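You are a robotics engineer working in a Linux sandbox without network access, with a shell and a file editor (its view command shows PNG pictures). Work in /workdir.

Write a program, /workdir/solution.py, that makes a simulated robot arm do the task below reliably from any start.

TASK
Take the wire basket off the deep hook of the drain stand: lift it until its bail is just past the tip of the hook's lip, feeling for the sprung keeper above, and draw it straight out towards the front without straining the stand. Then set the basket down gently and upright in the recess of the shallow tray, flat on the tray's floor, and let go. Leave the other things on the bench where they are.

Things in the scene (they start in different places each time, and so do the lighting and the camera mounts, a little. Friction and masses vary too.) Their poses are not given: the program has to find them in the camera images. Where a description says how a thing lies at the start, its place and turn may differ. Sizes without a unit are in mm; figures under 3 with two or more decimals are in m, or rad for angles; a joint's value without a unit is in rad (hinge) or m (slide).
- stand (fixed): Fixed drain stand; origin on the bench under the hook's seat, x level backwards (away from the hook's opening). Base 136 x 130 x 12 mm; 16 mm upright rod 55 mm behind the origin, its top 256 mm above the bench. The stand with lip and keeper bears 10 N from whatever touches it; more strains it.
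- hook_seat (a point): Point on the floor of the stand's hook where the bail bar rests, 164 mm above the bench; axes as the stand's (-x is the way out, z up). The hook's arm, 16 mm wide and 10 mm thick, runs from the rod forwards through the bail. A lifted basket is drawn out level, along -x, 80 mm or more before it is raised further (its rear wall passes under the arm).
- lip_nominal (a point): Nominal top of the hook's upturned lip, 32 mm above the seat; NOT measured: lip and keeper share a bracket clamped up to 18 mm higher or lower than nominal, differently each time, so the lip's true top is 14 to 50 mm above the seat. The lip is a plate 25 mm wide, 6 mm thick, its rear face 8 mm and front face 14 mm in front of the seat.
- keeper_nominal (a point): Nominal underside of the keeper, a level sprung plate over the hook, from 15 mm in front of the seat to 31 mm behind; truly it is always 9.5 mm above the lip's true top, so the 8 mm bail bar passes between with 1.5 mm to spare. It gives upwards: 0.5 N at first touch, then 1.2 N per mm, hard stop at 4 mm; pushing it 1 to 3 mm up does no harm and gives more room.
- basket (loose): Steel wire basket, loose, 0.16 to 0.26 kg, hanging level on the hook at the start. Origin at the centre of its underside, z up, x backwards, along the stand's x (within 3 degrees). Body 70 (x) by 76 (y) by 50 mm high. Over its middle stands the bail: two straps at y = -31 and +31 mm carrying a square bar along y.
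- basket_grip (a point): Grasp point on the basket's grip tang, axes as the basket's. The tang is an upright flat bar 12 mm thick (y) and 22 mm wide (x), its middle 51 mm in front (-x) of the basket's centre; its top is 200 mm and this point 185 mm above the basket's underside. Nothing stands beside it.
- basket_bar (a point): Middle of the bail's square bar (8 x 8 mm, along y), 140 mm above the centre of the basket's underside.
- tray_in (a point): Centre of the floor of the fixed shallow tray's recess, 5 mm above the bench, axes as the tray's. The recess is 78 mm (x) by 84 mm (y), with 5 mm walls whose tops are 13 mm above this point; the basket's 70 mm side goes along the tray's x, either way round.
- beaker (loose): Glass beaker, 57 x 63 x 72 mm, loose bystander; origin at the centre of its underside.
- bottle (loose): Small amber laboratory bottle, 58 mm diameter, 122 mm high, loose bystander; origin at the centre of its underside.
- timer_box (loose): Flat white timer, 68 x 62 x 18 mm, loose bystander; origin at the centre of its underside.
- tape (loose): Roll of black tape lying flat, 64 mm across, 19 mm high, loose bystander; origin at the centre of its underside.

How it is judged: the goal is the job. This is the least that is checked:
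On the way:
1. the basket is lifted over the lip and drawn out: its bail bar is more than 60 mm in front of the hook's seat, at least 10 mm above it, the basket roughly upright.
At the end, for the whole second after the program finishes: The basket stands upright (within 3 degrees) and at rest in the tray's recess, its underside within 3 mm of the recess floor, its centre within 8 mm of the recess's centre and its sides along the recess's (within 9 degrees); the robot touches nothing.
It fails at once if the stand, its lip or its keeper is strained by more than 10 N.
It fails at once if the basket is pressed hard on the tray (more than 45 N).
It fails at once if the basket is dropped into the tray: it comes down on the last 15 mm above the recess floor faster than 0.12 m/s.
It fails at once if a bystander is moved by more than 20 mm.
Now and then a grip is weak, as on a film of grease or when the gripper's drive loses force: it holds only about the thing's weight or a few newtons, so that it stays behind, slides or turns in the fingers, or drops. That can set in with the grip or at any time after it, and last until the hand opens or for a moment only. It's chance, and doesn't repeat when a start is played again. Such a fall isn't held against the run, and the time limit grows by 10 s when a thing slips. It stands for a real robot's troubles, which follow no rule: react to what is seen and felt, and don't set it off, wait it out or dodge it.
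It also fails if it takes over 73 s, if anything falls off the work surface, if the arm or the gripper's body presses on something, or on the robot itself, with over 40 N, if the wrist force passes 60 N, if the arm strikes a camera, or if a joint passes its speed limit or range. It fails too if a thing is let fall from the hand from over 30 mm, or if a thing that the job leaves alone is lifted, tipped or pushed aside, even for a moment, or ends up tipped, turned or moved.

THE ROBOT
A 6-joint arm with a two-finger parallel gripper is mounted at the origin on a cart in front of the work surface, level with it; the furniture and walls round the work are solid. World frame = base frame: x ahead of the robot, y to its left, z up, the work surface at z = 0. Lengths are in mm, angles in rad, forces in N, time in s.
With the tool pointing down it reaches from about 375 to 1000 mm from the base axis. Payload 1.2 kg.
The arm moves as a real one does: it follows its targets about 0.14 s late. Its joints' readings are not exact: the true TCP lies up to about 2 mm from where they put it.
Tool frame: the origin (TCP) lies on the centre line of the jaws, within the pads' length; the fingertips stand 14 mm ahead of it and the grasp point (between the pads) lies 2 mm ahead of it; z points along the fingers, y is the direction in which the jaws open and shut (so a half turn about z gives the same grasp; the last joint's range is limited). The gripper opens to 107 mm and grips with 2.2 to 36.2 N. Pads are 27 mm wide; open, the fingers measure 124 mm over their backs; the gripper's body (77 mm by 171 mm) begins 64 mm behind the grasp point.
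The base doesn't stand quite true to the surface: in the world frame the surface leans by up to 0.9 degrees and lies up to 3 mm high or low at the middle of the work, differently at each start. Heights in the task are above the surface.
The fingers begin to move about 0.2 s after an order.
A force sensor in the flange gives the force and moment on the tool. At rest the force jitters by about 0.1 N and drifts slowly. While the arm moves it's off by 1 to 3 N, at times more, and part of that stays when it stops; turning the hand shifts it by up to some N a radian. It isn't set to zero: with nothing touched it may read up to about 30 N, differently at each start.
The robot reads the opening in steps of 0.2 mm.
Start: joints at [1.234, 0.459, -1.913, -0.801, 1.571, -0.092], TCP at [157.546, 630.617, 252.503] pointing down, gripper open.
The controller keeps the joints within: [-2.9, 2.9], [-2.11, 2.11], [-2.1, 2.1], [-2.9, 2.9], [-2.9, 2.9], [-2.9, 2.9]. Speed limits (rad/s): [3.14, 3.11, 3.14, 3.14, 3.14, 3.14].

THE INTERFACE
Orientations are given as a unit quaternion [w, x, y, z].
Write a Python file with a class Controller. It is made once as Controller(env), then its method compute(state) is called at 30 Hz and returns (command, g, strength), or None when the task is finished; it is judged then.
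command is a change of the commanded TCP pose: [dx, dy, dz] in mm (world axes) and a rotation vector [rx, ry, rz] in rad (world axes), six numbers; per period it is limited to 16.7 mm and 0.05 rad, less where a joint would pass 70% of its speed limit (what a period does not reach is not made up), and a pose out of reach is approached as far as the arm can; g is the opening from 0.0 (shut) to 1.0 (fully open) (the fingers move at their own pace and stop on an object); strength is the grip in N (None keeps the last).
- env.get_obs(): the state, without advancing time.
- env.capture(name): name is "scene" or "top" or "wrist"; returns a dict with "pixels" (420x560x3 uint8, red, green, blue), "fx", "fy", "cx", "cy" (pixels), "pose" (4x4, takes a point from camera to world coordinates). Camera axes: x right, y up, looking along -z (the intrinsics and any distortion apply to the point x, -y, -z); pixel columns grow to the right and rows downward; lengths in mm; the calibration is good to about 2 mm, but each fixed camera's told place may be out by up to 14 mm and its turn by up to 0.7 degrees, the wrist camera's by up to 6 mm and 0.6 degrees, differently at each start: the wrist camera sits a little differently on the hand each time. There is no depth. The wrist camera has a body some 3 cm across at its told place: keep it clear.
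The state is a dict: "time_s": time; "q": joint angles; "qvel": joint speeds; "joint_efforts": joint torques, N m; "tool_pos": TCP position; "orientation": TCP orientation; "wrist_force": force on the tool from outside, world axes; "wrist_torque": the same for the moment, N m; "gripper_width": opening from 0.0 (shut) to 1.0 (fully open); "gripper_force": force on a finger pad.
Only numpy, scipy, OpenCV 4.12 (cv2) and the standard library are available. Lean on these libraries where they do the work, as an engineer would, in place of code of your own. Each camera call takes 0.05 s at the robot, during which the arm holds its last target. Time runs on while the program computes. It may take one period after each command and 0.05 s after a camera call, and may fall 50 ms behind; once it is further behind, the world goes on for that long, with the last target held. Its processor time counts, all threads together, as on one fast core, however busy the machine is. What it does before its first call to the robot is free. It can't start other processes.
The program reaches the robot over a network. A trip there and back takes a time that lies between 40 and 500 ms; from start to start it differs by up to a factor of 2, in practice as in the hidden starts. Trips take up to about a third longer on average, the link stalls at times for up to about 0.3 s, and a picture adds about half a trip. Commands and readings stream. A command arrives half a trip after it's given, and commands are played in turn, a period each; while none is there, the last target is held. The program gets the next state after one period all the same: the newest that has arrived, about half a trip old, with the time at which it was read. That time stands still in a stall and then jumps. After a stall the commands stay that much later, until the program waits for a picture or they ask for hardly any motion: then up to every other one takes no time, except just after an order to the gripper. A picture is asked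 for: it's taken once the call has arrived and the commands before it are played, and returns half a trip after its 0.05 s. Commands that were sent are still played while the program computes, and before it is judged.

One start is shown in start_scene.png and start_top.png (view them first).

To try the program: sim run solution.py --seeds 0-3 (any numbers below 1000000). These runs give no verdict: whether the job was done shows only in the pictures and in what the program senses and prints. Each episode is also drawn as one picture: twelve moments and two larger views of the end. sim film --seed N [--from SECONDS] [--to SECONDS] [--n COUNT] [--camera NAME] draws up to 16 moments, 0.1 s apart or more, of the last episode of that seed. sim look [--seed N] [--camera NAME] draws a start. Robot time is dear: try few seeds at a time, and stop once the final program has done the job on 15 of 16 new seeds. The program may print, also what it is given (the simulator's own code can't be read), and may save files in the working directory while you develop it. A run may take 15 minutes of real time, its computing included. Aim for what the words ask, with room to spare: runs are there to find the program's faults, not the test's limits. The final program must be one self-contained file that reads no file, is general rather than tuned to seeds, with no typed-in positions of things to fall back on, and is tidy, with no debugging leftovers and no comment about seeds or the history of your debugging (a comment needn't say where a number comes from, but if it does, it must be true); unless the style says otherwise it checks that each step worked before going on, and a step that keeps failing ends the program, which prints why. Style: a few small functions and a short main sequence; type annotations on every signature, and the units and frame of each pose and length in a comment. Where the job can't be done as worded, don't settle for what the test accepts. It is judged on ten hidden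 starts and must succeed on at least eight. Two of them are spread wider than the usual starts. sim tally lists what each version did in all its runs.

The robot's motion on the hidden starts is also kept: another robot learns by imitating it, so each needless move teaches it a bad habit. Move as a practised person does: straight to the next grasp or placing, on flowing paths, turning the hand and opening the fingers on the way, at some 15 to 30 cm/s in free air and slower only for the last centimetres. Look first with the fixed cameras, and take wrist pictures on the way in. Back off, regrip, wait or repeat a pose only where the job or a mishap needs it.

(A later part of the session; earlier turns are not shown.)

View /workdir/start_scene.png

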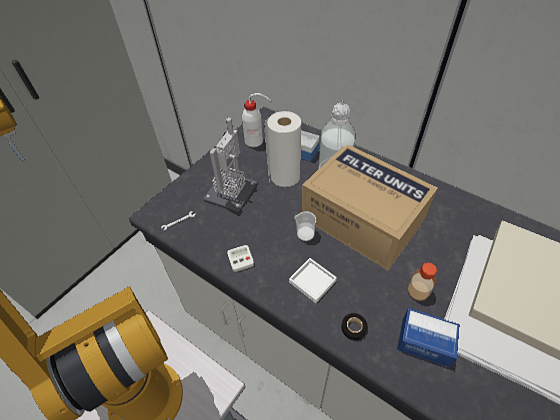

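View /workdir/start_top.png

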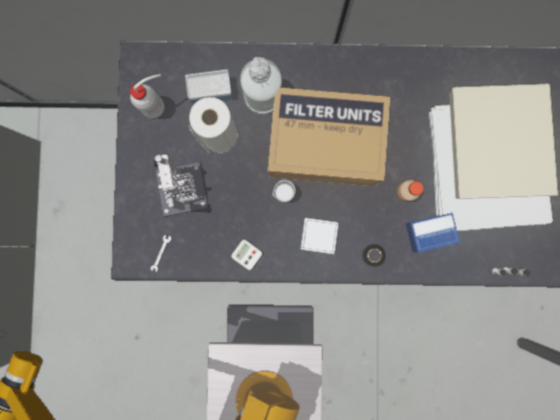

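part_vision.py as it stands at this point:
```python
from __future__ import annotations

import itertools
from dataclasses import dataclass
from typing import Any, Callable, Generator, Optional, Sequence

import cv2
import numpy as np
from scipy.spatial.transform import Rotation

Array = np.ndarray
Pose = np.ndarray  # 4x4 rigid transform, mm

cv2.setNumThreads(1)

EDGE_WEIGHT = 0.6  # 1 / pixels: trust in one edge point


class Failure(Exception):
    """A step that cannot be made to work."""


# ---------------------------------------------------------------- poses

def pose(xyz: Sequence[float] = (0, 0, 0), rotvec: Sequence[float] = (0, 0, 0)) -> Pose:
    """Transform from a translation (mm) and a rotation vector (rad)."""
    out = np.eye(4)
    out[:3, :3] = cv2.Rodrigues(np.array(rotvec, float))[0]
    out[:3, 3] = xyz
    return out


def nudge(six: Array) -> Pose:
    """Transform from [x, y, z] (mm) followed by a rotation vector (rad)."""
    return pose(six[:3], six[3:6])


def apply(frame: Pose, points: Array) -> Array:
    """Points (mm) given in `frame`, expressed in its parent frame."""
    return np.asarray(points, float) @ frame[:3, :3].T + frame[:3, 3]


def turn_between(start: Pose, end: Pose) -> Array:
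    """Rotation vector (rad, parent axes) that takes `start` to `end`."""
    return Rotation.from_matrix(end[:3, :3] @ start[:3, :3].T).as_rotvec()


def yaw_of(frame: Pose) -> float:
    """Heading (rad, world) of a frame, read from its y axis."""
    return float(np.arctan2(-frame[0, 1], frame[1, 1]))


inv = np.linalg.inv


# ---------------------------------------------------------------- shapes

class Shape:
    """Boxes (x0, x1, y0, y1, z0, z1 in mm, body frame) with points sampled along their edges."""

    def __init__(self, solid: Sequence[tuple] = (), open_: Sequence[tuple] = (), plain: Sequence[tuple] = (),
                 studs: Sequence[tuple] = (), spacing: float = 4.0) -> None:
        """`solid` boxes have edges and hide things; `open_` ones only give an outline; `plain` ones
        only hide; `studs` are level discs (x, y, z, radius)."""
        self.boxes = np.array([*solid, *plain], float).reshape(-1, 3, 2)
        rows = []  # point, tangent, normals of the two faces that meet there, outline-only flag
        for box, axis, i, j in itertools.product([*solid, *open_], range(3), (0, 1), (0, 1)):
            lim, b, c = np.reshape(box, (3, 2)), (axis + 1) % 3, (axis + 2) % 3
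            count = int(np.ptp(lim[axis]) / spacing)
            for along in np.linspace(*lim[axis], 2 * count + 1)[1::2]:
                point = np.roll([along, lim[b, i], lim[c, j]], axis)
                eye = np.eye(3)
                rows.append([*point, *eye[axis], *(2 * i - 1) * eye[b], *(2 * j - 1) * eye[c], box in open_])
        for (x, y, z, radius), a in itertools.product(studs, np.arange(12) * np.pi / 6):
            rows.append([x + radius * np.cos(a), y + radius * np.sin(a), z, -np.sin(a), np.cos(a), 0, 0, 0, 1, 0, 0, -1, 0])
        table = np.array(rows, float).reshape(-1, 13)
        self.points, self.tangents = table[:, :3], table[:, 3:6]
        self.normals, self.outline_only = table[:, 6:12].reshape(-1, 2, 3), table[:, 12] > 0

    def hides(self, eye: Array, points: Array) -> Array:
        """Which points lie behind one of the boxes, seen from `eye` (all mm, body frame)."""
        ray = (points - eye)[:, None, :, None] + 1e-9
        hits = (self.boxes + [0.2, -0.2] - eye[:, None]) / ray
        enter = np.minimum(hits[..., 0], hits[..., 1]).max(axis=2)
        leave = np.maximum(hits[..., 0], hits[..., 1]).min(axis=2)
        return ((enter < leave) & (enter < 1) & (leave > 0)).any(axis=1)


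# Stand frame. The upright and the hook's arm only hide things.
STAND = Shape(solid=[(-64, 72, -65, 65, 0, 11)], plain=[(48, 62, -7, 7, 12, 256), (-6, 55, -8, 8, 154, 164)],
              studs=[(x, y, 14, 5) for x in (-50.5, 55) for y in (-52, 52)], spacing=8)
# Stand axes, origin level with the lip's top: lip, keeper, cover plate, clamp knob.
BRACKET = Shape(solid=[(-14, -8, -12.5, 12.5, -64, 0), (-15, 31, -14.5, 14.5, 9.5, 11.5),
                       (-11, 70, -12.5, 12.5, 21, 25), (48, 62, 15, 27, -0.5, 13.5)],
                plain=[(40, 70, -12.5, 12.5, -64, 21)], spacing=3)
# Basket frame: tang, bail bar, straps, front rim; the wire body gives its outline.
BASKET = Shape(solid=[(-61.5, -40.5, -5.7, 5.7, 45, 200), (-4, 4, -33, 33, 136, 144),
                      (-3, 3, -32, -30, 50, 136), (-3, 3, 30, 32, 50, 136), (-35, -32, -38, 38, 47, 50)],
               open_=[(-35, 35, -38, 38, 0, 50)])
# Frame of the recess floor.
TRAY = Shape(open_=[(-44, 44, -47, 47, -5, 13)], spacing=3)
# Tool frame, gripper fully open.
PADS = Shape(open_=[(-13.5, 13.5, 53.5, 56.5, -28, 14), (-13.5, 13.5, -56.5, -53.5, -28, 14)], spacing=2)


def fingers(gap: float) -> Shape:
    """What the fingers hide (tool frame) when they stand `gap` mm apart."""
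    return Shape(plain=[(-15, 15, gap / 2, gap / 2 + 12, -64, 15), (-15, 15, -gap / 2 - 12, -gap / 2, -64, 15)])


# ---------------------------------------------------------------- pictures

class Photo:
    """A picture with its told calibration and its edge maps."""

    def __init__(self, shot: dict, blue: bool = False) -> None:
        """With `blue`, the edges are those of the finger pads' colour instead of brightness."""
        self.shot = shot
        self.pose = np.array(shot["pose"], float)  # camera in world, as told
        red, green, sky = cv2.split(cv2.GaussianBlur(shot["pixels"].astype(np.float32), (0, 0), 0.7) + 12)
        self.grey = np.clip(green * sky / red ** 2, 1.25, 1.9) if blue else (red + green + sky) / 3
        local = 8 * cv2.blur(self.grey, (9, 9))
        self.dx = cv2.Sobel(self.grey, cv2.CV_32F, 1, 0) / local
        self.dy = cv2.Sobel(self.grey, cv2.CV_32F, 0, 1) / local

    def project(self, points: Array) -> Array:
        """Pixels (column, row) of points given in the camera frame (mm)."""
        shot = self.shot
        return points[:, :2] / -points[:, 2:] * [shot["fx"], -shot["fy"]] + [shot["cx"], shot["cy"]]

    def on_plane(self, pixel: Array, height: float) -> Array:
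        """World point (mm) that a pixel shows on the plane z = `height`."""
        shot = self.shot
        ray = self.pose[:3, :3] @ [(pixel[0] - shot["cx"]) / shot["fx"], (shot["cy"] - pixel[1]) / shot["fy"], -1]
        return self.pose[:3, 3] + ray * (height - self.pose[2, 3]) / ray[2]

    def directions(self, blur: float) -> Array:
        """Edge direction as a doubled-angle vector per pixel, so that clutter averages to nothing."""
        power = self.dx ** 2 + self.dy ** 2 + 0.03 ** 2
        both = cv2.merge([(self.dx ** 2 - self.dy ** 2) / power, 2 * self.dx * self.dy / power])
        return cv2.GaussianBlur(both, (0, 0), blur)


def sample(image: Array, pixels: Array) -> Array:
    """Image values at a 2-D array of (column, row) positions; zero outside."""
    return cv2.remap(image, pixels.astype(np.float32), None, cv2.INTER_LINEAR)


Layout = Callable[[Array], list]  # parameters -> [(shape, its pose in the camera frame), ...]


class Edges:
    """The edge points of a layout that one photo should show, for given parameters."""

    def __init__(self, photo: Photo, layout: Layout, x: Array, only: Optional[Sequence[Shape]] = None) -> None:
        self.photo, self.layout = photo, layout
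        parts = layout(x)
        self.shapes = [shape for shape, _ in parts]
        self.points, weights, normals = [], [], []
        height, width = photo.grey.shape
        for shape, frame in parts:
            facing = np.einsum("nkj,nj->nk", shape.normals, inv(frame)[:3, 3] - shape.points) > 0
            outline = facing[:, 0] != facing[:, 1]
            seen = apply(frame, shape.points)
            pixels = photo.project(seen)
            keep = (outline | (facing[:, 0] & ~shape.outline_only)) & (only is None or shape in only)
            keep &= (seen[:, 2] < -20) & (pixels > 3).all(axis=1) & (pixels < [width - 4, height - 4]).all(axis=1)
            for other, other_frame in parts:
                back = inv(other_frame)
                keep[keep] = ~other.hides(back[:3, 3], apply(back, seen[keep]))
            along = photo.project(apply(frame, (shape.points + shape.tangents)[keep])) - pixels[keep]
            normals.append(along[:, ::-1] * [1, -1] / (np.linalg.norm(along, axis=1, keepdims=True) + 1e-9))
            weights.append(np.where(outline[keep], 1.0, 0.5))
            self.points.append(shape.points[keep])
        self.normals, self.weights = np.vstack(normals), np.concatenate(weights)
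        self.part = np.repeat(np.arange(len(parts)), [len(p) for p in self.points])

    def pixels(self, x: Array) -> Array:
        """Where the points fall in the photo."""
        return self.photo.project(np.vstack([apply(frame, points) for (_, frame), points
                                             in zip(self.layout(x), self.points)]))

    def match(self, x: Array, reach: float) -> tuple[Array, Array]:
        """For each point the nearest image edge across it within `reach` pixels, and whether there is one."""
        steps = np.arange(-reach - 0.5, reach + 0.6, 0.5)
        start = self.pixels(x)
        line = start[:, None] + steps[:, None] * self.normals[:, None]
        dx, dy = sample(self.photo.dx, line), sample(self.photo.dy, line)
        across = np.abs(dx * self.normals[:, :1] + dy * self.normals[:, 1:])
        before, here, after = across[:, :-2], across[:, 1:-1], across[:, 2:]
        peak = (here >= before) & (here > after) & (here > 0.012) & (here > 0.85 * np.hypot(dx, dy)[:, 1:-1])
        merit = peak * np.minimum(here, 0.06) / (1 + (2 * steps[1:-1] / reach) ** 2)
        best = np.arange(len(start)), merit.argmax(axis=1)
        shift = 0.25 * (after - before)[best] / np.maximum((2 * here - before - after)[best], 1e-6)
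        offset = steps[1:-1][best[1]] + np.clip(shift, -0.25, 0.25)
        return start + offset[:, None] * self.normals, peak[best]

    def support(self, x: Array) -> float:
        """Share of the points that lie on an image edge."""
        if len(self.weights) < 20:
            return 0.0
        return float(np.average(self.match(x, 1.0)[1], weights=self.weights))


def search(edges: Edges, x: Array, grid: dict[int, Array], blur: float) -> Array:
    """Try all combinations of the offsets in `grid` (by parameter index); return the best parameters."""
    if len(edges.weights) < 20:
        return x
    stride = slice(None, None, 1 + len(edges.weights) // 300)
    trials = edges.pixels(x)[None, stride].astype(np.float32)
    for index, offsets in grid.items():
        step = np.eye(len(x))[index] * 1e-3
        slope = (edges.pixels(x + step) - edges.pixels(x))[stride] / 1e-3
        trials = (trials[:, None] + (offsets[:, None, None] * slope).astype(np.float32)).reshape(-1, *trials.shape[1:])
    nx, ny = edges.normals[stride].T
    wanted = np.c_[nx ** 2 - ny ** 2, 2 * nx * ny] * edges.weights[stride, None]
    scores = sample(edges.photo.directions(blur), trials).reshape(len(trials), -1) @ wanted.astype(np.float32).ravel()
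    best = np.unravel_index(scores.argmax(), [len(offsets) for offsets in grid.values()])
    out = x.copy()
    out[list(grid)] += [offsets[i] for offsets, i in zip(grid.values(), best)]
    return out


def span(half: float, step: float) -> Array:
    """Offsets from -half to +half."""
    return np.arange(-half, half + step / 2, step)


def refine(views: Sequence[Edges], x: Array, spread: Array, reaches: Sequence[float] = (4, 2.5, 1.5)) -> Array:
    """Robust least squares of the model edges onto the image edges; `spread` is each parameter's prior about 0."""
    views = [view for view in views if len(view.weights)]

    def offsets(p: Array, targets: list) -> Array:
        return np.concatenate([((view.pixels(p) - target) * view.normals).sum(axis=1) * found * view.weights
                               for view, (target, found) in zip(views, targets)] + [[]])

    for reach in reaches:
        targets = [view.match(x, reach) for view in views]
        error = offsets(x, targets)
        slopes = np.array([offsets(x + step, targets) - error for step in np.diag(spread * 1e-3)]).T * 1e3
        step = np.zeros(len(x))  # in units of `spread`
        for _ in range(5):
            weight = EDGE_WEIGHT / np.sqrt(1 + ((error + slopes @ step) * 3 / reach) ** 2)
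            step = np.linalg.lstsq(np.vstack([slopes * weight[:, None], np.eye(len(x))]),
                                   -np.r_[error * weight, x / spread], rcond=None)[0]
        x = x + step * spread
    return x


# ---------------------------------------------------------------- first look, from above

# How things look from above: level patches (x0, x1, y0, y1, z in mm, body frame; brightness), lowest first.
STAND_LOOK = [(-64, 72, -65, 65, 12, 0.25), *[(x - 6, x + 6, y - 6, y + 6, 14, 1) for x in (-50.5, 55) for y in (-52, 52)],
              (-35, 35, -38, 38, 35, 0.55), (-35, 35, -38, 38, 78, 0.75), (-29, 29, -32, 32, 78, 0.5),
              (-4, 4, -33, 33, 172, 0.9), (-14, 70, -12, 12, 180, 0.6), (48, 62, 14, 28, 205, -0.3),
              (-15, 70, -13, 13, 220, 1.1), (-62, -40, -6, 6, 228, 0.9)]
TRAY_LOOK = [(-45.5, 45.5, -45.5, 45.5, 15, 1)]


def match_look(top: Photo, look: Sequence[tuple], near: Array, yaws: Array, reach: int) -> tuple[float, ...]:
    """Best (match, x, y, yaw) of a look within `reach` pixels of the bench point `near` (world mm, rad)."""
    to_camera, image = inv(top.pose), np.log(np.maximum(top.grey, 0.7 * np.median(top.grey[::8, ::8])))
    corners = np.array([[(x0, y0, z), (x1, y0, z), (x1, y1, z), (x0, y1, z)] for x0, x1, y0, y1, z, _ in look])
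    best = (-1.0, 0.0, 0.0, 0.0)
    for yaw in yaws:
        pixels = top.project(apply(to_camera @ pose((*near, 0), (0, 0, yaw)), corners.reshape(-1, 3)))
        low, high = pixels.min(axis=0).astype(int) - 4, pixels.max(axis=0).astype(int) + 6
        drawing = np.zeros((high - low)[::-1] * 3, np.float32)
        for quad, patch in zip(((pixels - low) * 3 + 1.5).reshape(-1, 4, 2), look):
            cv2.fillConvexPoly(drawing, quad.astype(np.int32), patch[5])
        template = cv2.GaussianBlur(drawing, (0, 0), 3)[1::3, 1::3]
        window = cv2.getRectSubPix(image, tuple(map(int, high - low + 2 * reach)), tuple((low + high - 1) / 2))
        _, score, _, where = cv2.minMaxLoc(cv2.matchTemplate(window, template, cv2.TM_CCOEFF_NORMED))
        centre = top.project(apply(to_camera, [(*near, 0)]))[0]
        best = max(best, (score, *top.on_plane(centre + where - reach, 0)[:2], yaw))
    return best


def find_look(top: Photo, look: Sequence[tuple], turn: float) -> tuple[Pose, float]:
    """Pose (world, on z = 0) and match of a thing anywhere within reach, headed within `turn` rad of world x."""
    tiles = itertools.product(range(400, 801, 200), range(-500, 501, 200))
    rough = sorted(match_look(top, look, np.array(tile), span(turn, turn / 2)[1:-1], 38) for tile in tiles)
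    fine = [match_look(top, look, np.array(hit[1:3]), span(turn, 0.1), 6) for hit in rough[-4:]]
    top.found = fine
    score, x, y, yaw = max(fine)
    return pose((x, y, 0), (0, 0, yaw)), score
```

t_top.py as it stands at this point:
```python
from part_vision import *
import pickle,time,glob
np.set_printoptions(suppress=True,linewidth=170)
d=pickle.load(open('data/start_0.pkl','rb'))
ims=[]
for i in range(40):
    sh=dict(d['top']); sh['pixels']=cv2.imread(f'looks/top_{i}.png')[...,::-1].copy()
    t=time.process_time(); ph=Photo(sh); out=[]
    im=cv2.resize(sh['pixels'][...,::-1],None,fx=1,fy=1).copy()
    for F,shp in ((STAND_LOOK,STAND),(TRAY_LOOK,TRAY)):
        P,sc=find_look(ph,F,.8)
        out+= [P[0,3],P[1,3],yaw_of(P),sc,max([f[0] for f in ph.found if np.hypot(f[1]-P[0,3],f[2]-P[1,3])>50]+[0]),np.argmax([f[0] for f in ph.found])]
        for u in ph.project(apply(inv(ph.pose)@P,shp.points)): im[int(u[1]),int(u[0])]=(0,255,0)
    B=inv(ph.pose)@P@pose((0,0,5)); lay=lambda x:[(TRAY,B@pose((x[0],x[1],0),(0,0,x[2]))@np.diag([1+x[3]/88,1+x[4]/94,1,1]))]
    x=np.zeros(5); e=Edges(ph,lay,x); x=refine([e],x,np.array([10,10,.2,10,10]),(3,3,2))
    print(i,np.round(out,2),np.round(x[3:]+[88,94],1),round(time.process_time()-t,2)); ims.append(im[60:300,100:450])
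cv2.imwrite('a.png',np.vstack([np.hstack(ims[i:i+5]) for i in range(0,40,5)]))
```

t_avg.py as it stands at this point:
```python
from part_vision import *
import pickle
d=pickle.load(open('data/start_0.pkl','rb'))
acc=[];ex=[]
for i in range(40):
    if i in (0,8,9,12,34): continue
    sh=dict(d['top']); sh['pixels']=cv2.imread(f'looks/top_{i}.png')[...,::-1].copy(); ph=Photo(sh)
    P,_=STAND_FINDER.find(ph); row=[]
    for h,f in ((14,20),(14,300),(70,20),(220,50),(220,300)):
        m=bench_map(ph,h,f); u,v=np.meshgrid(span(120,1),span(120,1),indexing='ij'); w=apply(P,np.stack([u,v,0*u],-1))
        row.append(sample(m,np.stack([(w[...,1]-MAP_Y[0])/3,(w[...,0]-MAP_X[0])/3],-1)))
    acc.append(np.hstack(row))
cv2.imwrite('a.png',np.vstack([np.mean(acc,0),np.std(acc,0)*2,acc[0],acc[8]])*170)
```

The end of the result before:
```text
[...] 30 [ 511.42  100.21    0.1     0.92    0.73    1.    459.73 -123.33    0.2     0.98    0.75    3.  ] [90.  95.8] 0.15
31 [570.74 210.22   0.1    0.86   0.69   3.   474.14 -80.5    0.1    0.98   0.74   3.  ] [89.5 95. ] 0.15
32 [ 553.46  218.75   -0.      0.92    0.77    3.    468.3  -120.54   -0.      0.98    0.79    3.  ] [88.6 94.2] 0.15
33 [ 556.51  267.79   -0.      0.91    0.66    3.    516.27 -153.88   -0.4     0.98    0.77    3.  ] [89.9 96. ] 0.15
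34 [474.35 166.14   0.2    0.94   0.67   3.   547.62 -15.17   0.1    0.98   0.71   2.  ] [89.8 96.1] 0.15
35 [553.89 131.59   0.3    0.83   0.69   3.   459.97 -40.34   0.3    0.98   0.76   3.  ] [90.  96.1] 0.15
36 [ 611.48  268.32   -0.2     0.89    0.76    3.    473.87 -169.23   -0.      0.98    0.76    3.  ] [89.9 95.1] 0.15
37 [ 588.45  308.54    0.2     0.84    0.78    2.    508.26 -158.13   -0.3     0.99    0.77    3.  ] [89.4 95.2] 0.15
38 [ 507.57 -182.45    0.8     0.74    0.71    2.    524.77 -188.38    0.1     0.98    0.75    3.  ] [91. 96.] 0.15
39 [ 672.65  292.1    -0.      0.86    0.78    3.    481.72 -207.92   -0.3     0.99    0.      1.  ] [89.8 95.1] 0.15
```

```bash
cd /workdir; python3 - <<'E'
s=open('/workdir/part_vision.py').read()
s=s.replace("def match_look(top: Photo, look","def match_look(top: Photo, image: Array, look")
s=s.replace("to_camera, image = inv(top.pose), np.log(np.maximum(top.grey, 0.7 * np.median(top.grey[::8, ::8])))","to_camera = inv(top.pose)")
s=s.replace("match_look(top, look","match_look(top, image, look").replace("def find_look(top: Photo, look","def find_look(top: Photo, image: Array, look")
s+='''

def bright_things(top: Photo) -> Array:
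    """The top picture's log brightness with shadows and wide areas, such as the floor, taken out."""
    image = np.log(np.maximum(top.grey, 0.8 * np.percentile(top.grey[::4, ::4], 30)))
    return cv2.morphologyEx(image, cv2.MORPH_TOPHAT, np.ones((61, 61), np.uint8))
'''
open('/workdir/part_vision.py','w').write(s)
s=open('t_top.py').read()
s=s.replace("find_look(ph,F","find_look(ph,img,F").replace("out=[]","out=[]; img=bright_things(ph)")
open('t_top.py','w').write(s)
E
python3 t_top.py
```

```text
0 [ 579.87  131.68   -0.2     0.9     0.71    3.    527.65 -185.54    0.2     0.98    0.72    3.  ] [91.  96.6] 0.21
1 [ 655.31  329.59    0.4     0.92    0.76    3.    501.83 -185.25   -0.2     0.98    0.      2.  ] [90.8 95.8] 0.14
2 [597.37 172.14  -0.1    0.86   0.73   3.   536.63 -76.56  -0.1    0.98   0.76   3.  ] [89.5 96.3] 0.14
3 [ 588.54  131.7     0.2     0.94    0.74    3.    528.14 -255.84   -0.2     0.98    0.74    3.  ] [89.7 94.4] 0.14
4 [ 568.45  169.11   -0.1     0.9     0.77    3.    442.41 -191.76   -0.1     0.98    0.74    3.  ] [90.5 95.6] 0.14
5 [542.52 177.62  -0.     0.9    0.69   3.   511.38 -77.87  -0.1    0.98   0.75   2.  ] [89.5 95.1] 0.14
6 [ 623.29  323.41   -0.      0.92    0.73    3.    442.64 -111.75   -0.5     0.99    0.73    3.  ] [89.4 95. ] 0.14
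7 [ 626.37  369.77   -0.1     0.84    0.76    3.    516.21 -171.08   -0.3     0.98    0.74    3.  ] [90.8 96.3] 0.14
8 [ 542.37  348.39    0.3     0.87    0.78    3.    485.41 -137.86   -0.3     0.99    0.75    3.  ] [90.  95.4] 0.14
9 [ 533.78  148.79    0.2     0.92    0.78    3.    491.02 -172.28   -0.5     0.99    0.71    3.  ] [89.4 95.3] 0.14
10 [588.21 242.1   -0.1    0.95   0.75   3.   491.37 -60.55  -0.     0.98   0.73   2.  ] [89.5 95.3] 0.14
11 [ 516.55  154.47   -0.2     0.92    0.66    3.    451.13 -134.69   -0.      0.96    0.72    3.  ] [91.3 97. ] 0.14
12 [ 580.    374.9    -0.1     0.9     0.77    3.    519.01 -194.05   -0.4     0.99    0.      2.  ] [88.7 94.4] 0.14
13 [ 620.51  160.7    -0.      0.91    0.77    3.    542.36 -299.05   -0.4     0.98    0.73    3.  ] [90.1 95.6] 0.14
14 [ 499.24  128.53    0.3     0.91    0.74    2.    474.18 -246.92    0.1     0.97    0.74    3.  ] [91.9 96.2] 0.14
15 [551.06 148.86  -0.2    0.92   0.59   3.   505.2  -27.6   -0.1    0.98   0.72   3.  ] [91.2 97. ] 0.14
16 [ 631.83  277.19   -0.      0.87    0.77    3.    539.92 -172.82   -0.4     0.99    0.72    2.  ] [89.  95.1] 0.14
17 [ 525.9   134.75    0.1     0.92    0.75    1.    484.74 -156.44   -0.4     0.99    0.74    2.  ] [90.8 96.5] 0.14
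18 [ 602.75  259.56   -0.1     0.9     0.72    3.    511.55 -195.88    0.2     0.98    0.      1.  ] [89.8 94.8] 0.15
19 [ 568.27  328.52   -0.2     0.93    0.76    3.    533.65 -108.13   -0.2     0.98    0.75    3.  ] [89.3 95.2] 0.15
20 [ 602.81  276.91    0.2     0.89    0.76    3.    502.93 -201.51   -0.3     0.96    0.      3.  ] [89.5 95.2] 0.15
21 [ 591.04  224.8    -0.2     0.9     0.7     3.    402.68 -157.08    0.3     0.98    0.73    3.  ] [89.  94.7] 0.15
22 [ 577.13  174.92    0.1     0.86    0.64    3.    519.28 -110.89   -0.1     0.98    0.77    3.  ] [89.1 95. ] 0.15
23 [ 605.65  259.59   -0.2     0.91    0.77    3.    531.14 -218.61   -0.5     0.98    0.74    3.  ] [88.9 95.6] 0.15
24 [ 602.66  236.45    0.1     0.89    0.68    3.    436.8  -160.28    0.2     0.98    0.66    3.  ] [90.2 95.6] 0.15
25 [ 590.93  195.93   -0.      0.89    0.76    1.    453.89 -166.17   -0.2     0.96    0.7     3.  ] [89.6 94.5] 0.15
26 [ 617.35  285.73    0.2     0.89    0.71    3.    485.5  -106.36    0.3     0.98    0.79    3.  ] [90.1 95.6] 0.15
27 [ 637.82  323.58   -0.1     0.9     0.74    3.    499.05 -159.44    0.2     0.99    0.73    2.  ] [89.2 94.2] 0.15
28 [602.54 201.78  -0.1    0.89   0.69   3.   496.47 -70.58   0.2    0.98   0.72   3.  ] [91.  96.8] 0.15
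29 [ 493.45  111.29   -0.      0.95    0.75    2.    445.22 -206.07    0.3     0.99    0.75    2.  ] [90.2 95.2] 0.15
30 [ 511.42  100.21    0.1     0.93    0.73    1.    459.73 -123.33    0.2     0.98    0.73    3.  ] [90.  95.8] 0.15
31 [567.86 210.2    0.1    0.87   0.67   3.   474.14 -80.5    0.1    0.98   0.73   3.  ] [89.5 95. ] 0.15
32 [ 554.19  218.03   -0.      0.94    0.77    1.    468.3  -120.54   -0.      0.98    0.75    3.  ] [88.6 94.2] 0.15
33 [ 556.51  267.79   -0.      0.93    0.64    3.    516.26 -156.75   -0.4     0.98    0.74    3.  ] [89.9 96. ] 0.15
34 [474.35 166.14   0.2    0.95   0.67   3.   547.62 -15.17   0.1    0.98   0.7    2.  ] [89.8 96.1] 0.15
35 [556.76 128.72   0.4    0.87   0.69   3.   459.97 -40.34   0.3    0.98   0.79   3.  ] [90.  96.1] 0.15
36 [ 611.48  268.32   -0.2     0.91    0.76    3.    473.87 -169.23   -0.      0.98    0.74    3.  ] [89.9 95.1] 0.15
37 [ 588.45  308.54    0.2     0.88    0.77    3.    508.26 -158.13   -0.3     0.99    0.73    3.  ] [89.4 95.2] 0.14
38 [ 507.57 -182.45    0.8     0.73    0.71    2.    524.77 -188.38    0.1     0.98    0.75    3.  ] [91. 96.] 0.15
39 [ 672.65  292.1    -0.      0.84    0.77    3.    481.72 -207.92   -0.3     0.99    0.      1.  ] [89.8 95.1] 0.15
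```

```bash
cd /workdir; sed -i 's/span(turn, turn \/ 2)\[1:-1\], 38/span(0.75 * turn, turn \/ 4), 38/; s/rough\[-4:\]/rough[-5:]/' part_vision.py; python3 t_top.py | awk '{print $1,$2,$3,$4,$5,$6,$7,$8,$NF}' | tail -5
cat > t_pad.py <<'E'
from part_vision import *
import pickle,glob
from scipy.optimize import least_squares
np.set_printoptions(suppress=True,linewidth=170,precision=2)
MOUNT=pose((77.81,-14.23,-143.02),(2.0686,2.0693,0.2938))
D=[pickle.load(open(f,'rb')) for f in sorted(glob.glob('data/start_*'))]
ph=[Photo(d['wrist'],True) for d in D]
def mk(g): return Shape(open_=[(-g[0],g[1],g[2],g[3],g[4],g[5]),(-g[0],g[1],-g[3],-g[2],g[4],g[5])],spacing=2)
SP=np.array([3,3,3,.005,.005,.005])
def fit(g,draw=False):
    S=mk(g);X=[];res=[];ims=[]
    for p in ph:
        lay=lambda x:[(S,inv(MOUNT@nudge(x)))]
        x=np.zeros(6);e=Edges(p,lay,x);x=search(e,x,{0:span(8,1),1:span(8,1),2:span(6,2)},2);x=refine([e],x,SP,(6,4,3));X.append(x)
        t,f=e.match(x,3);r=((t-e.pixels(x))*e.normals).sum(1);res.append(np.mean(np.where(f,np.minimum(np.abs(r),2),2)))
        if draw:
            im=cv2.resize(p.shot['pixels'][...,::-1],None,fx=3,fy=3)
            for u in e.pixels(x): cv2.circle(im,tuple(((u+.5)*3).astype(int)),1,(0,255,255),-1)
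            ims.append(np.hstack([im[700:,340:640],im[700:,1300:]]))
    if draw: cv2.imwrite('a.png',np.vstack([np.hstack(ims[:3]),np.hstack(ims[3:6])]))
    return np.mean(res),np.array(X)
from scipy.optimize import minimize
def cost(v):
    r,X=fit([v[0],v[0],53.5,v[1],v[2],v[3]]); return r+.002*(X.mean(0)/SP@(X.mean(0)/SP))
for z0 in (-20,-24,-28,-32): print(z0,fit([13.5,13.5,53.5,56.5,z0,14])[0])
r=minimize(cost,[13,56.5,-26,13],method='Nelder-Mead',options=dict(maxfev=150,initial_simplex=np.array([13,56.5,-26,13])+np.vstack([np.zeros(4),np.eye(4)*1.5])));v=r.x;print(v,r.fun)
r,X=fit([v[0],v[0],53.5,v[1],v[2],v[3]],True);X[:,3:]*=57.3;print(X,X.mean(0))
E
python3 t_pad.py
```

View /workdir/a.png

```text
35 [556.76 128.72 0.4 0.87 0.69 4. 459.97 0.26
36 [ 611.48 268.32 -0.2 0.91 0.76 4. 0.26
37 [ 591.34 308.57 0.2 0.88 0.77 4. 0.25
38 [ 508.31 -181.08 0.8 0.73 0.7 0. 0.25
39 [ 672.65 292.1 -0. 0.84 0.77 4. 0.26
-20 1.1113640444466122
-24 1.130059291743704
-28 1.1135171676227795
-32 1.0322649922156635
[ 11.99  56.41 -25.36  13.56] 0.5588105228798568
[[-3.31  4.85 -7.41  0.14  0.14 -0.08]
 [ 0.28  0.6  -2.86  0.04  0.13 -0.21]
 [-1.77  0.58 -3.86 -0.    0.   -0.15]
 [-2.85 -2.6  -5.72 -0.06  0.16  0.14]
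 [-2.26  5.65 -5.23  0.07  0.18  0.25]
 [-1.55 -0.53 -2.91 -0.01  0.06 -0.28]
 [-3.28  1.32 -5.18  0.04  0.08 -0.15]
 [ 2.3   4.05 -7.11  0.11 -0.03 -0.18]] [-1.55  1.74 -5.03  0.04  0.09 -0.08]
```

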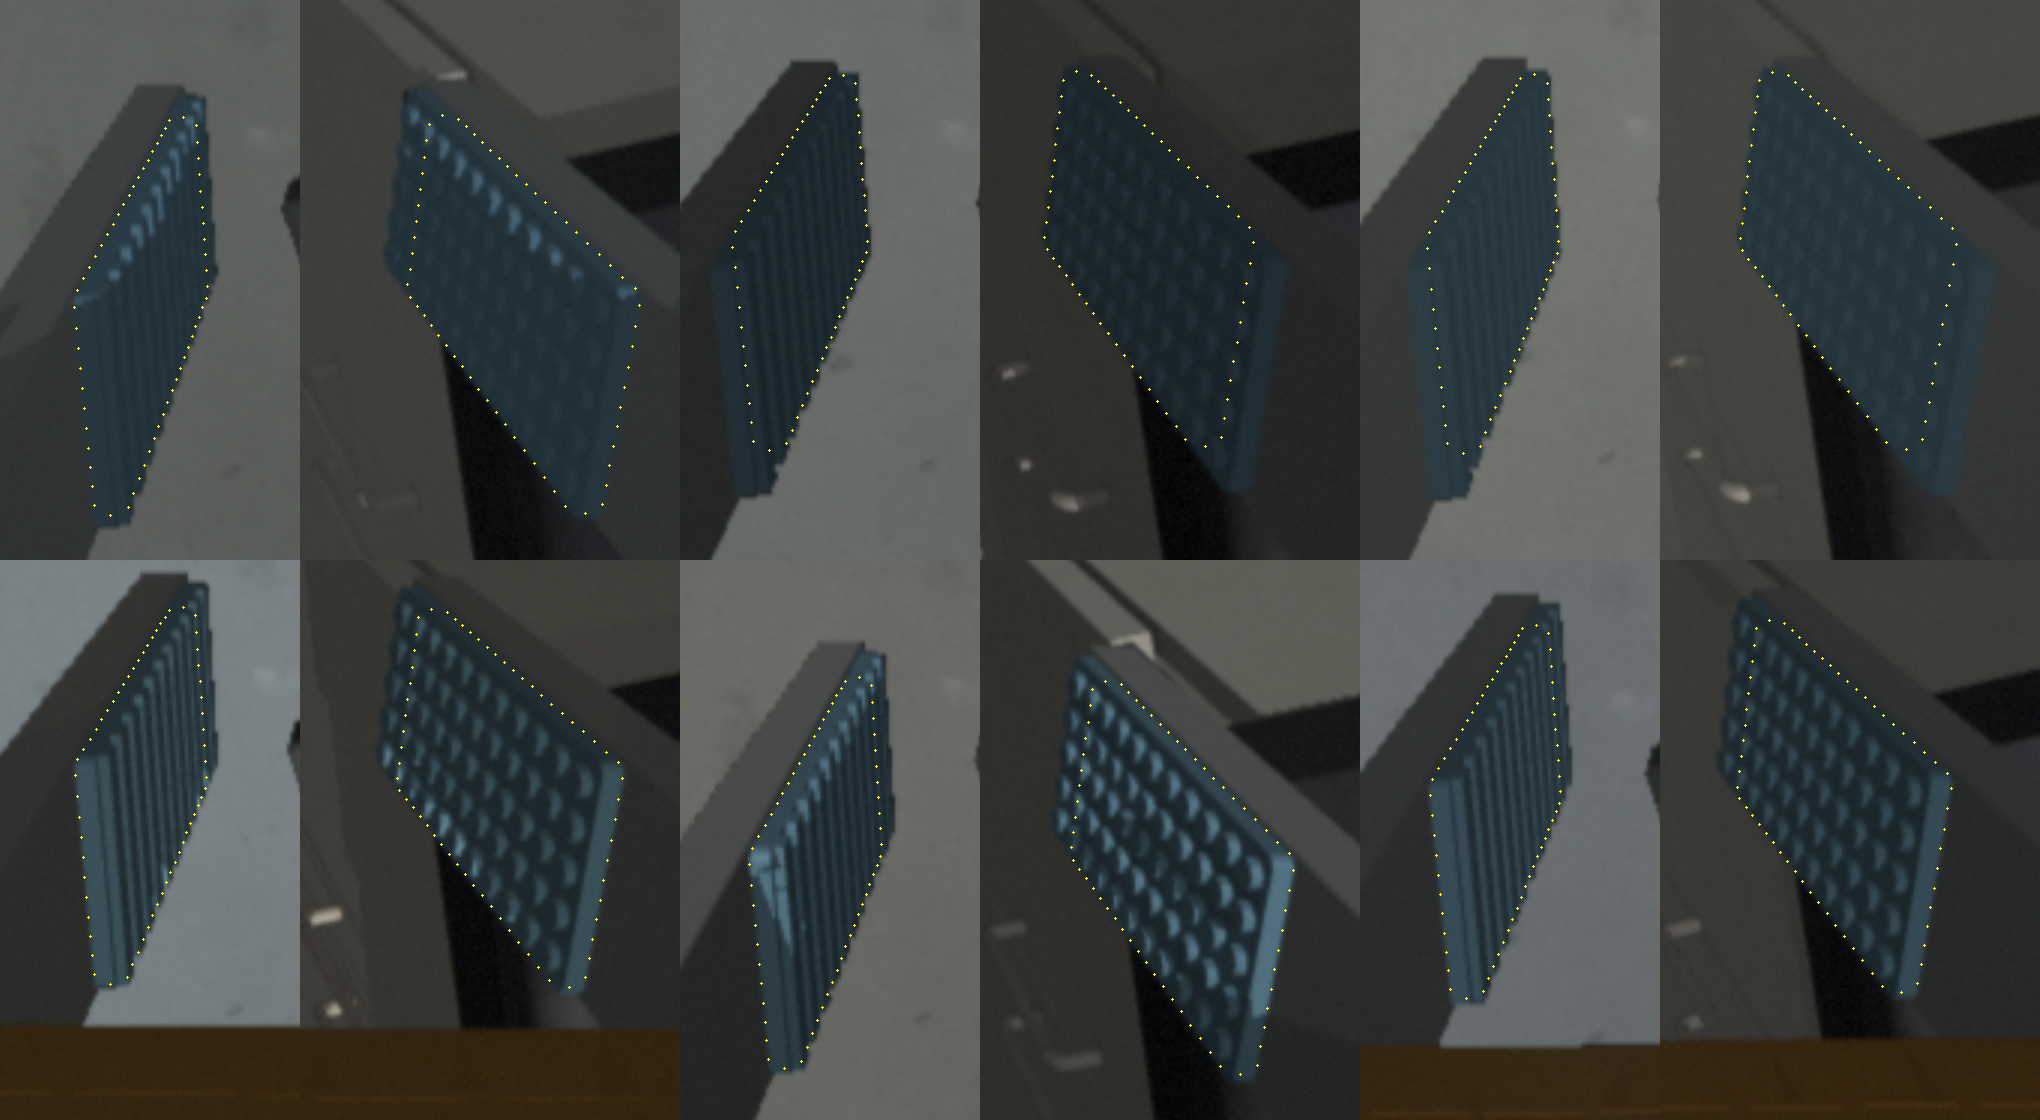

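```bash
cd /workdir; sed -i 's/13,56.5,-26,13/12,56.5,-34,13.5/g' t_pad.py; python3 t_pad.py; python3 -c "
from part_vision import *
import pickle
d=pickle.load(open('data/start_0.pkl','rb'))
sh=dict(d['top']); sh['pixels']=cv2.imread(f'looks/top_38.png')[...,::-1].copy();ph=Photo(sh);img=bright_things(ph)
print(match_look(ph,img,STAND_LOOK,np.array([640,283]),span(.6,.2),6))
for t in [(600,300),(600,100),(800,300)]: print(match_look(ph,img,STAND_LOOK,np.array(t),span(.6,.2),38))
cv2.imwrite('b.png',cv2.resize((img*180).clip(0,255).astype('uint8'),None,fx=2,fy=2))"
```

View /workdir/a.png

View /workdir/b.png

```text
-20 1.1113640444466122
-24 1.130059291743704
-28 1.1135171676227795
-32 1.0322649922156635
[ 12.05  56.32 -32.39  12.52] 0.2779387013226352
[[-3.79  3.3  -1.18  0.03 -0.13 -0.26]
 [ 0.55  0.32 -1.84  0.03  0.19 -0.27]
 [-1.98  0.24 -2.91 -0.   -0.06 -0.11]
 [-2.85 -4.35  0.77 -0.15  0.15  0.15]
 [-2.21  3.94  1.24 -0.03  0.2   0.26]
 [-1.42 -2.22  3.51 -0.09  0.09 -0.31]
 [-3.31  1.15 -4.72  0.05  0.04 -0.21]
 [ 2.48  2.32 -0.7   0.03  0.02 -0.2 ]] [-1.56  0.59 -0.73 -0.02  0.06 -0.12]
(0.7086348533630371, np.float64(640.0), np.float64(282.9999999999999), np.float64(0.20000000000000007))
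(0.7019106149673462, np.float64(643.4731342120249), np.float64(280.20601987616055), np.float64(0.20000000000000007))
(0.46777814626693726, np.float64(524.6370372949945), np.float64(-6.472257787338577), np.float64(-0.6))
(0.45965296030044556, np.float64(793.5869000215507), np.float64(189.17075055235597), np.float64(-0.6))
```

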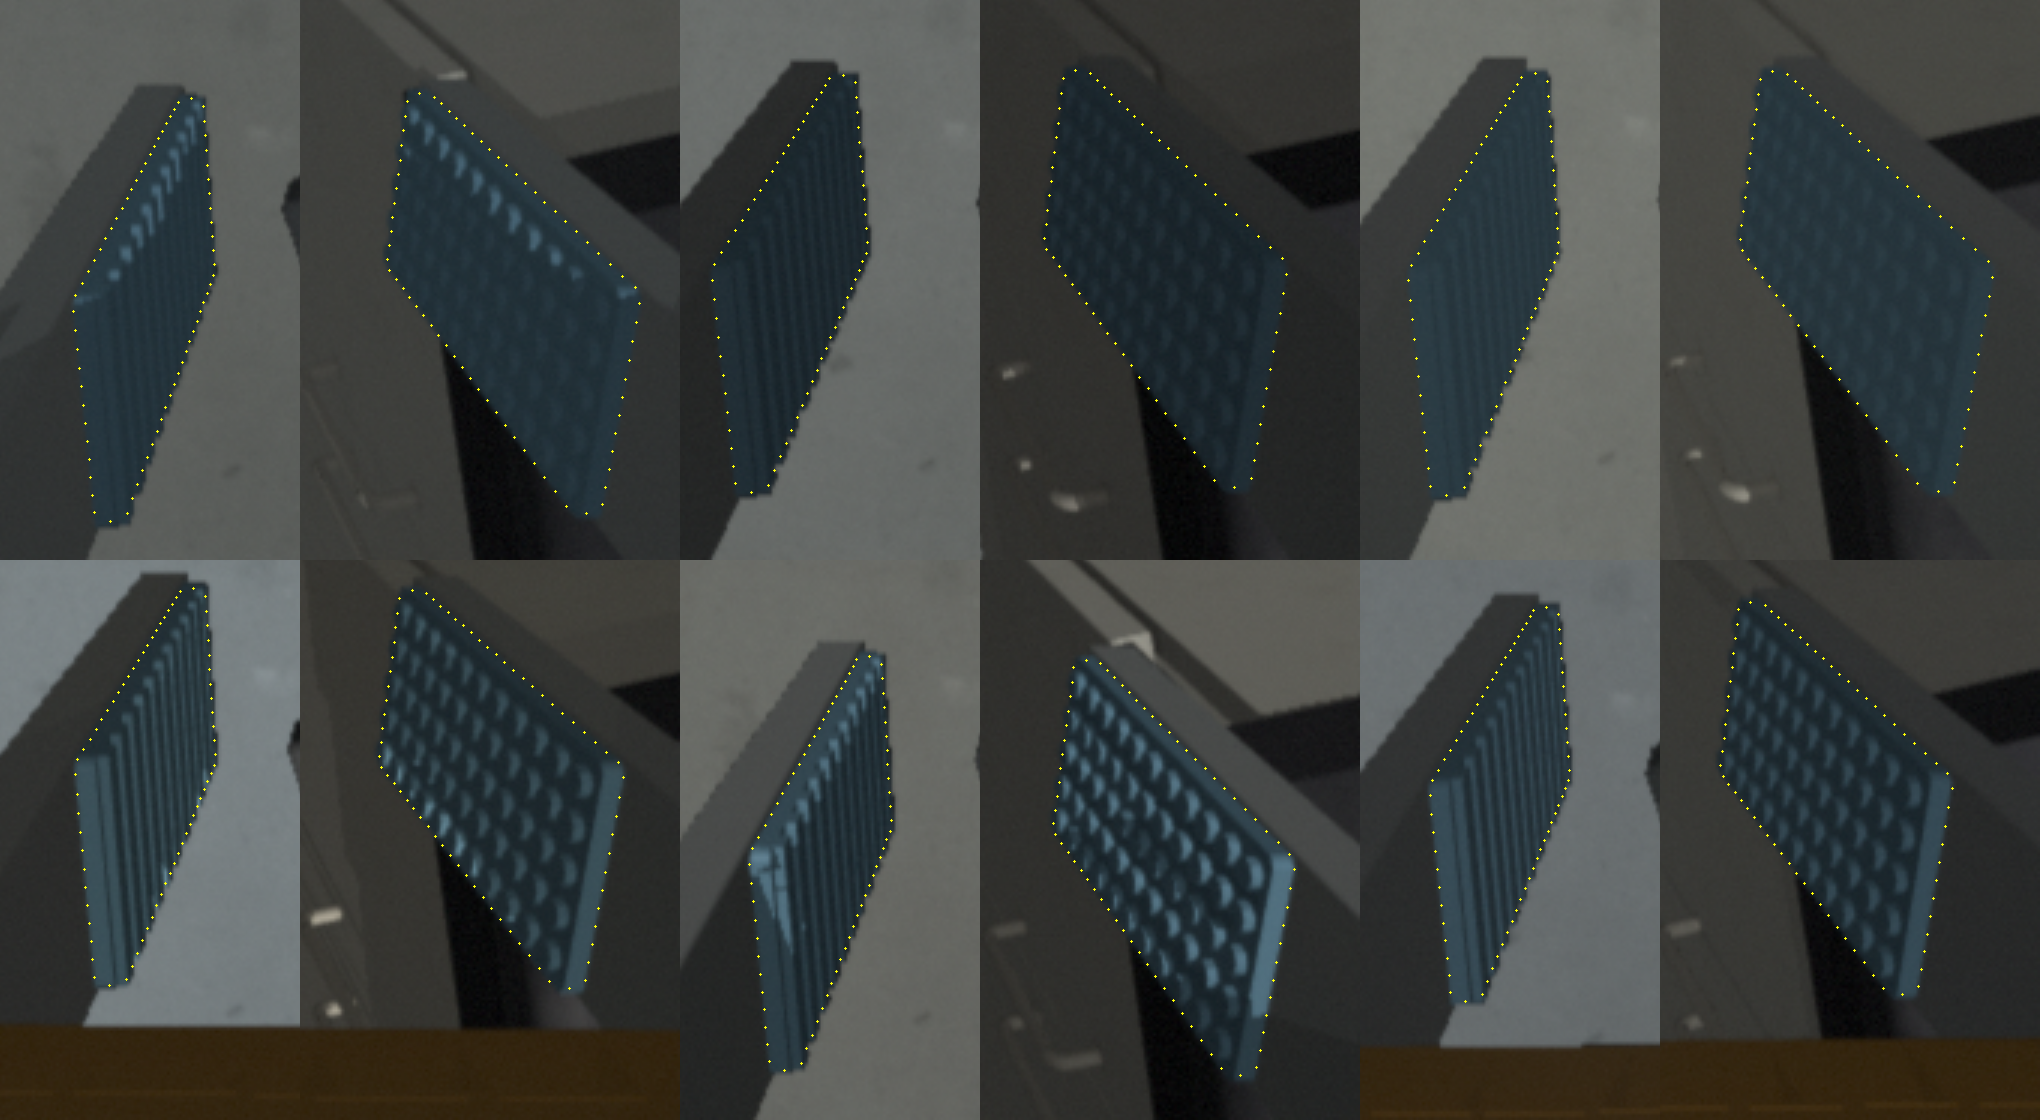

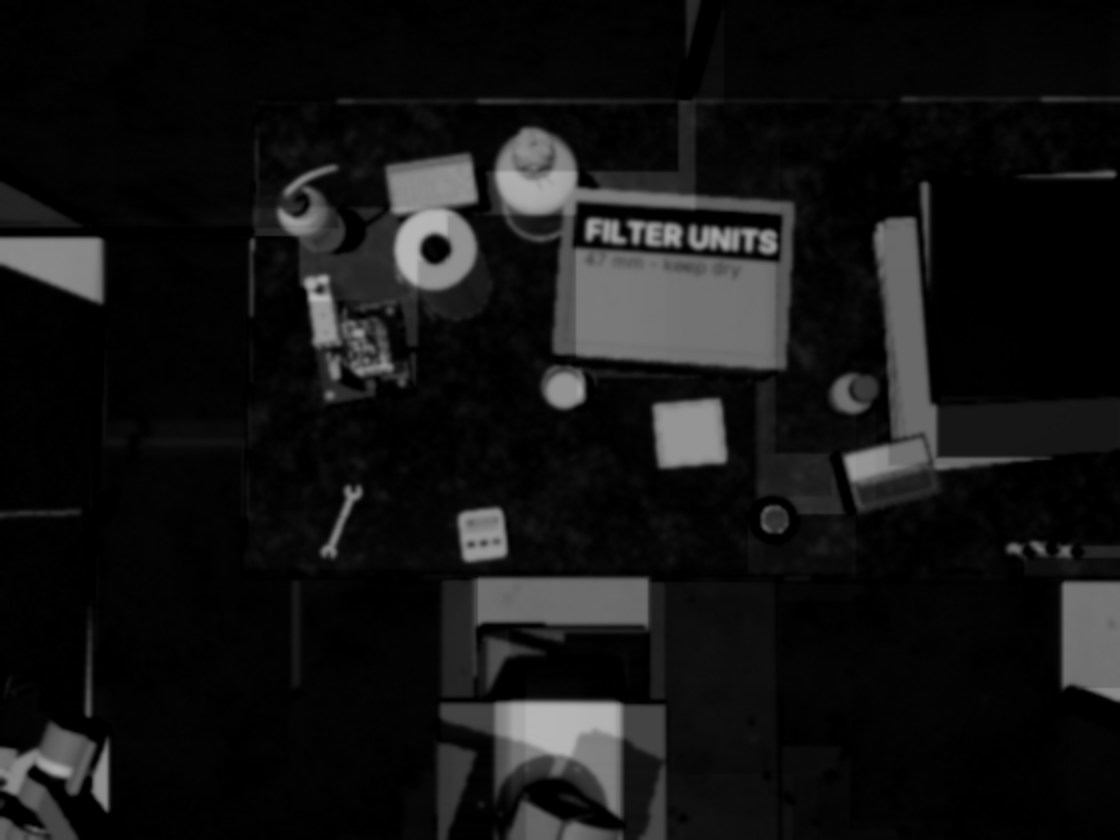

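```bash
cd /workdir; python3 - <<'E'
s=open('/workdir/part_vision.py').read()
s=s.replace("template = cv2.GaussianBlur(drawing, (0, 0), 3)[1::3, 1::3]","template = sharpen(cv2.GaussianBlur(drawing, (0, 0), 3)[1::3, 1::3])")
s=s.replace("return cv2.morphologyEx(image, cv2.MORPH_TOPHAT, np.ones((61, 61), np.uint8))","return sharpen(cv2.morphologyEx(image, cv2.MORPH_TOPHAT, np.ones((61, 61), np.uint8)))")
s=s.replace("def match_look(",'''def sharpen(image: Array) -> Array:
    """Stress the detail, so that a plain bright blob does not pass for anything bright."""
    return image - 0.85 * cv2.blur(image, (13, 13), borderType=cv2.BORDER_CONSTANT)


def match_look(''')
s=s.replace("PADS = Shape(open_=[(-13.5, 13.5, 53.5, 56.5, -28, 14), (-13.5, 13.5, -56.5, -53.5, -28, 14)]","PADS = Shape(open_=[(-12, 12, 53.5, 56.3, -32.2, 12.8), (-12, 12, -56.3, -53.5, -32.2, 12.8)]")
open('/workdir/part_vision.py','w').write(s)
E
python3 t_top.py
```

```text
0 [ 579.88  134.56   -0.2     0.76    0.36    4.    528.37 -187.03    0.2     0.92    0.61    3.  ] [91.1 96.6] 0.32
1 [ 655.31  329.59    0.4     0.79    0.38    4.    502.57 -183.88   -0.2     0.93    0.61    2.  ] [90.8 95.8] 0.25
2 [597.37 172.14  -0.1    0.7    0.36   4.   536.63 -76.56  -0.1    0.9    0.63   4.  ] [89.5 96.3] 0.25
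3 [ 588.54  131.7     0.2     0.82    0.4     4.    528.13 -258.7    -0.1     0.92    0.62    4.  ] [89.7 94.3] 0.25
4 [ 565.56  169.09   -0.1     0.8     0.36    4.    442.41 -191.76   -0.1     0.91    0.6     4.  ] [90.5 95.6] 0.25
5 [542.52 177.62  -0.     0.74   0.35   4.   511.38 -77.87  -0.1    0.95   0.57   3.  ] [89.5 95.1] 0.25
6 [ 623.28  320.51   -0.      0.82    0.36    4.    442.64 -111.75   -0.5     0.95    0.6     4.  ] [89.4 95. ] 0.25
7 [ 623.46  366.84   -0.      0.69    0.38    4.    516.21 -171.08   -0.3     0.93    0.63    4.  ] [90.8 96.3] 0.25
8 [ 542.37  348.39    0.3     0.69    0.37    4.    487.67 -136.42   -0.3     0.94    0.61    3.  ] [90.1 95.4] 0.25
9 [ 533.78  148.79    0.2     0.75    0.4     4.    490.41 -173.67   -0.5     0.94    0.62    3.  ] [89.4 95.3] 0.25
10 [588.21 242.1   -0.1    0.78   0.35   4.   491.37 -60.55  -0.     0.95   0.61   4.  ] [89.5 95.3] 0.25
11 [ 516.55  154.47   -0.2     0.7     0.37    4.    451.13 -134.69   -0.      0.89    0.63    4.  ] [91.3 97. ] 0.25
12 [ 580.    374.9    -0.1     0.73    0.37    4.    519.01 -194.05   -0.4     0.94    0.62    3.  ] [88.7 94.4] 0.25
13 [ 620.52  163.59   -0.      0.78    0.38    4.    542.36 -299.05   -0.4     0.92    0.63    4.  ] [90.1 95.6] 0.25
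14 [ 497.16  128.9     0.3     0.77    0.41    3.    474.18 -246.92   -0.      0.89    0.62    4.  ] [91.8 96.2] 0.25
15 [551.06 148.86  -0.2    0.76   0.35   4.   505.2  -27.6   -0.1    0.92   0.59   4.  ] [91.2 97. ] 0.25
16 [ 631.83  277.19   -0.      0.7     0.36    4.    539.18 -174.2    -0.4     0.94    0.63    4.  ] [89.  95.1] 0.25
17 [ 525.1   134.37    0.1     0.79    0.35    4.    484.74 -156.44   -0.4     0.93    0.63    3.  ] [90.8 96.5] 0.25
18 [ 602.75  259.56   -0.1     0.77    0.35    4.    511.55 -195.88    0.2     0.94    0.61    2.  ] [89.8 94.8] 0.25
19 [ 568.27  328.52   -0.2     0.76    0.36    4.    533.65 -108.13   -0.2     0.93    0.62    4.  ] [89.3 95.2] 0.25
20 [ 605.73  282.72    0.1     0.67    0.39    4.    502.38 -203.91   -0.2     0.85    0.6     4.  ] [89.5 95.2] 0.24
21 [ 591.04  224.8    -0.2     0.8     0.33    4.    402.68 -157.08    0.3     0.93    0.62    4.  ] [89.  94.7] 0.24
22 [ 580.02  174.94    0.1     0.69    0.35    4.    519.89 -109.49   -0.1     0.94    0.61    0.  ] [89.1 95. ] 0.24
23 [ 605.65  259.59   -0.2     0.85    0.38    4.    531.14 -218.61   -0.5     0.89    0.6     4.  ] [88.9 95.6] 0.24
24 [ 599.77  236.42    0.1     0.8     0.37    4.    436.8  -160.28    0.2     0.92    0.62    4.  ] [90.2 95.6] 0.24
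25 [ 590.93  195.93   -0.      0.73    0.36    3.    456.75 -163.34   -0.2     0.9     0.63    4.  ] [89.6 94.5] 0.24
26 [ 617.33  282.83    0.2     0.8     0.38    4.    482.64 -106.34    0.3     0.93    0.63    4.  ] [90.1 95.6] 0.25
27 [ 637.82  323.58   -0.1     0.7     0.37    4.    499.05 -159.44    0.2     0.94    0.62    3.  ] [89.2 94.2] 0.25
28 [602.54 201.78  -0.1    0.75   0.37   4.   496.47 -70.58   0.2    0.94   0.61   3.  ] [91.  96.8] 0.25
29 [ 493.45  111.29   -0.      0.83    0.35    3.    445.22 -206.07    0.3     0.94    0.63    3.  ] [90.2 95.2] 0.25
30 [ 510.63  102.71    0.1     0.78    0.36    4.    459.73 -123.33    0.2     0.92    0.63    4.  ] [90.  95.8] 0.25
31 [568.59 209.48   0.1    0.67   0.36   0.   474.14 -80.5    0.1    0.94   0.63   4.  ] [89.5 95. ] 0.25
32 [ 553.46  218.75   -0.      0.83    0.37    4.    468.3  -120.54   -0.      0.94    0.57    4.  ] [88.6 94.2] 0.24
33 [ 556.51  267.79   -0.      0.81    0.35    4.    516.27 -153.88   -0.4     0.93    0.59    4.  ] [89.9 96. ] 0.25
34 [474.35 166.14   0.2    0.83   0.34   4.   547.62 -15.17   0.1    0.94   0.62   3.  ] [89.8 96.1] 0.25
35 [556.76 128.72   0.4    0.73   0.38   4.   459.97 -40.34   0.3    0.92   0.62   4.  ] [90.  96.1] 0.24
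36 [ 611.48  268.32   -0.2     0.79    0.34    4.    473.87 -169.23   -0.      0.93    0.6     4.  ] [89.9 95.1] 0.25
37 [ 588.45  308.54    0.2     0.76    0.35    4.    508.26 -158.13   -0.3     0.95    0.6     4.  ] [89.4 95.2] 0.24
38 [ 640.58  283.07    0.2     0.62    0.38    4.    524.77 -188.38    0.1     0.93    0.56    3.  ] [91. 96.] 0.24
39 [ 672.65  292.1    -0.      0.76    0.37    4.    482.32 -209.39   -0.3     0.93    0.62    4.  ] [89.8 95.1] 0.24
```

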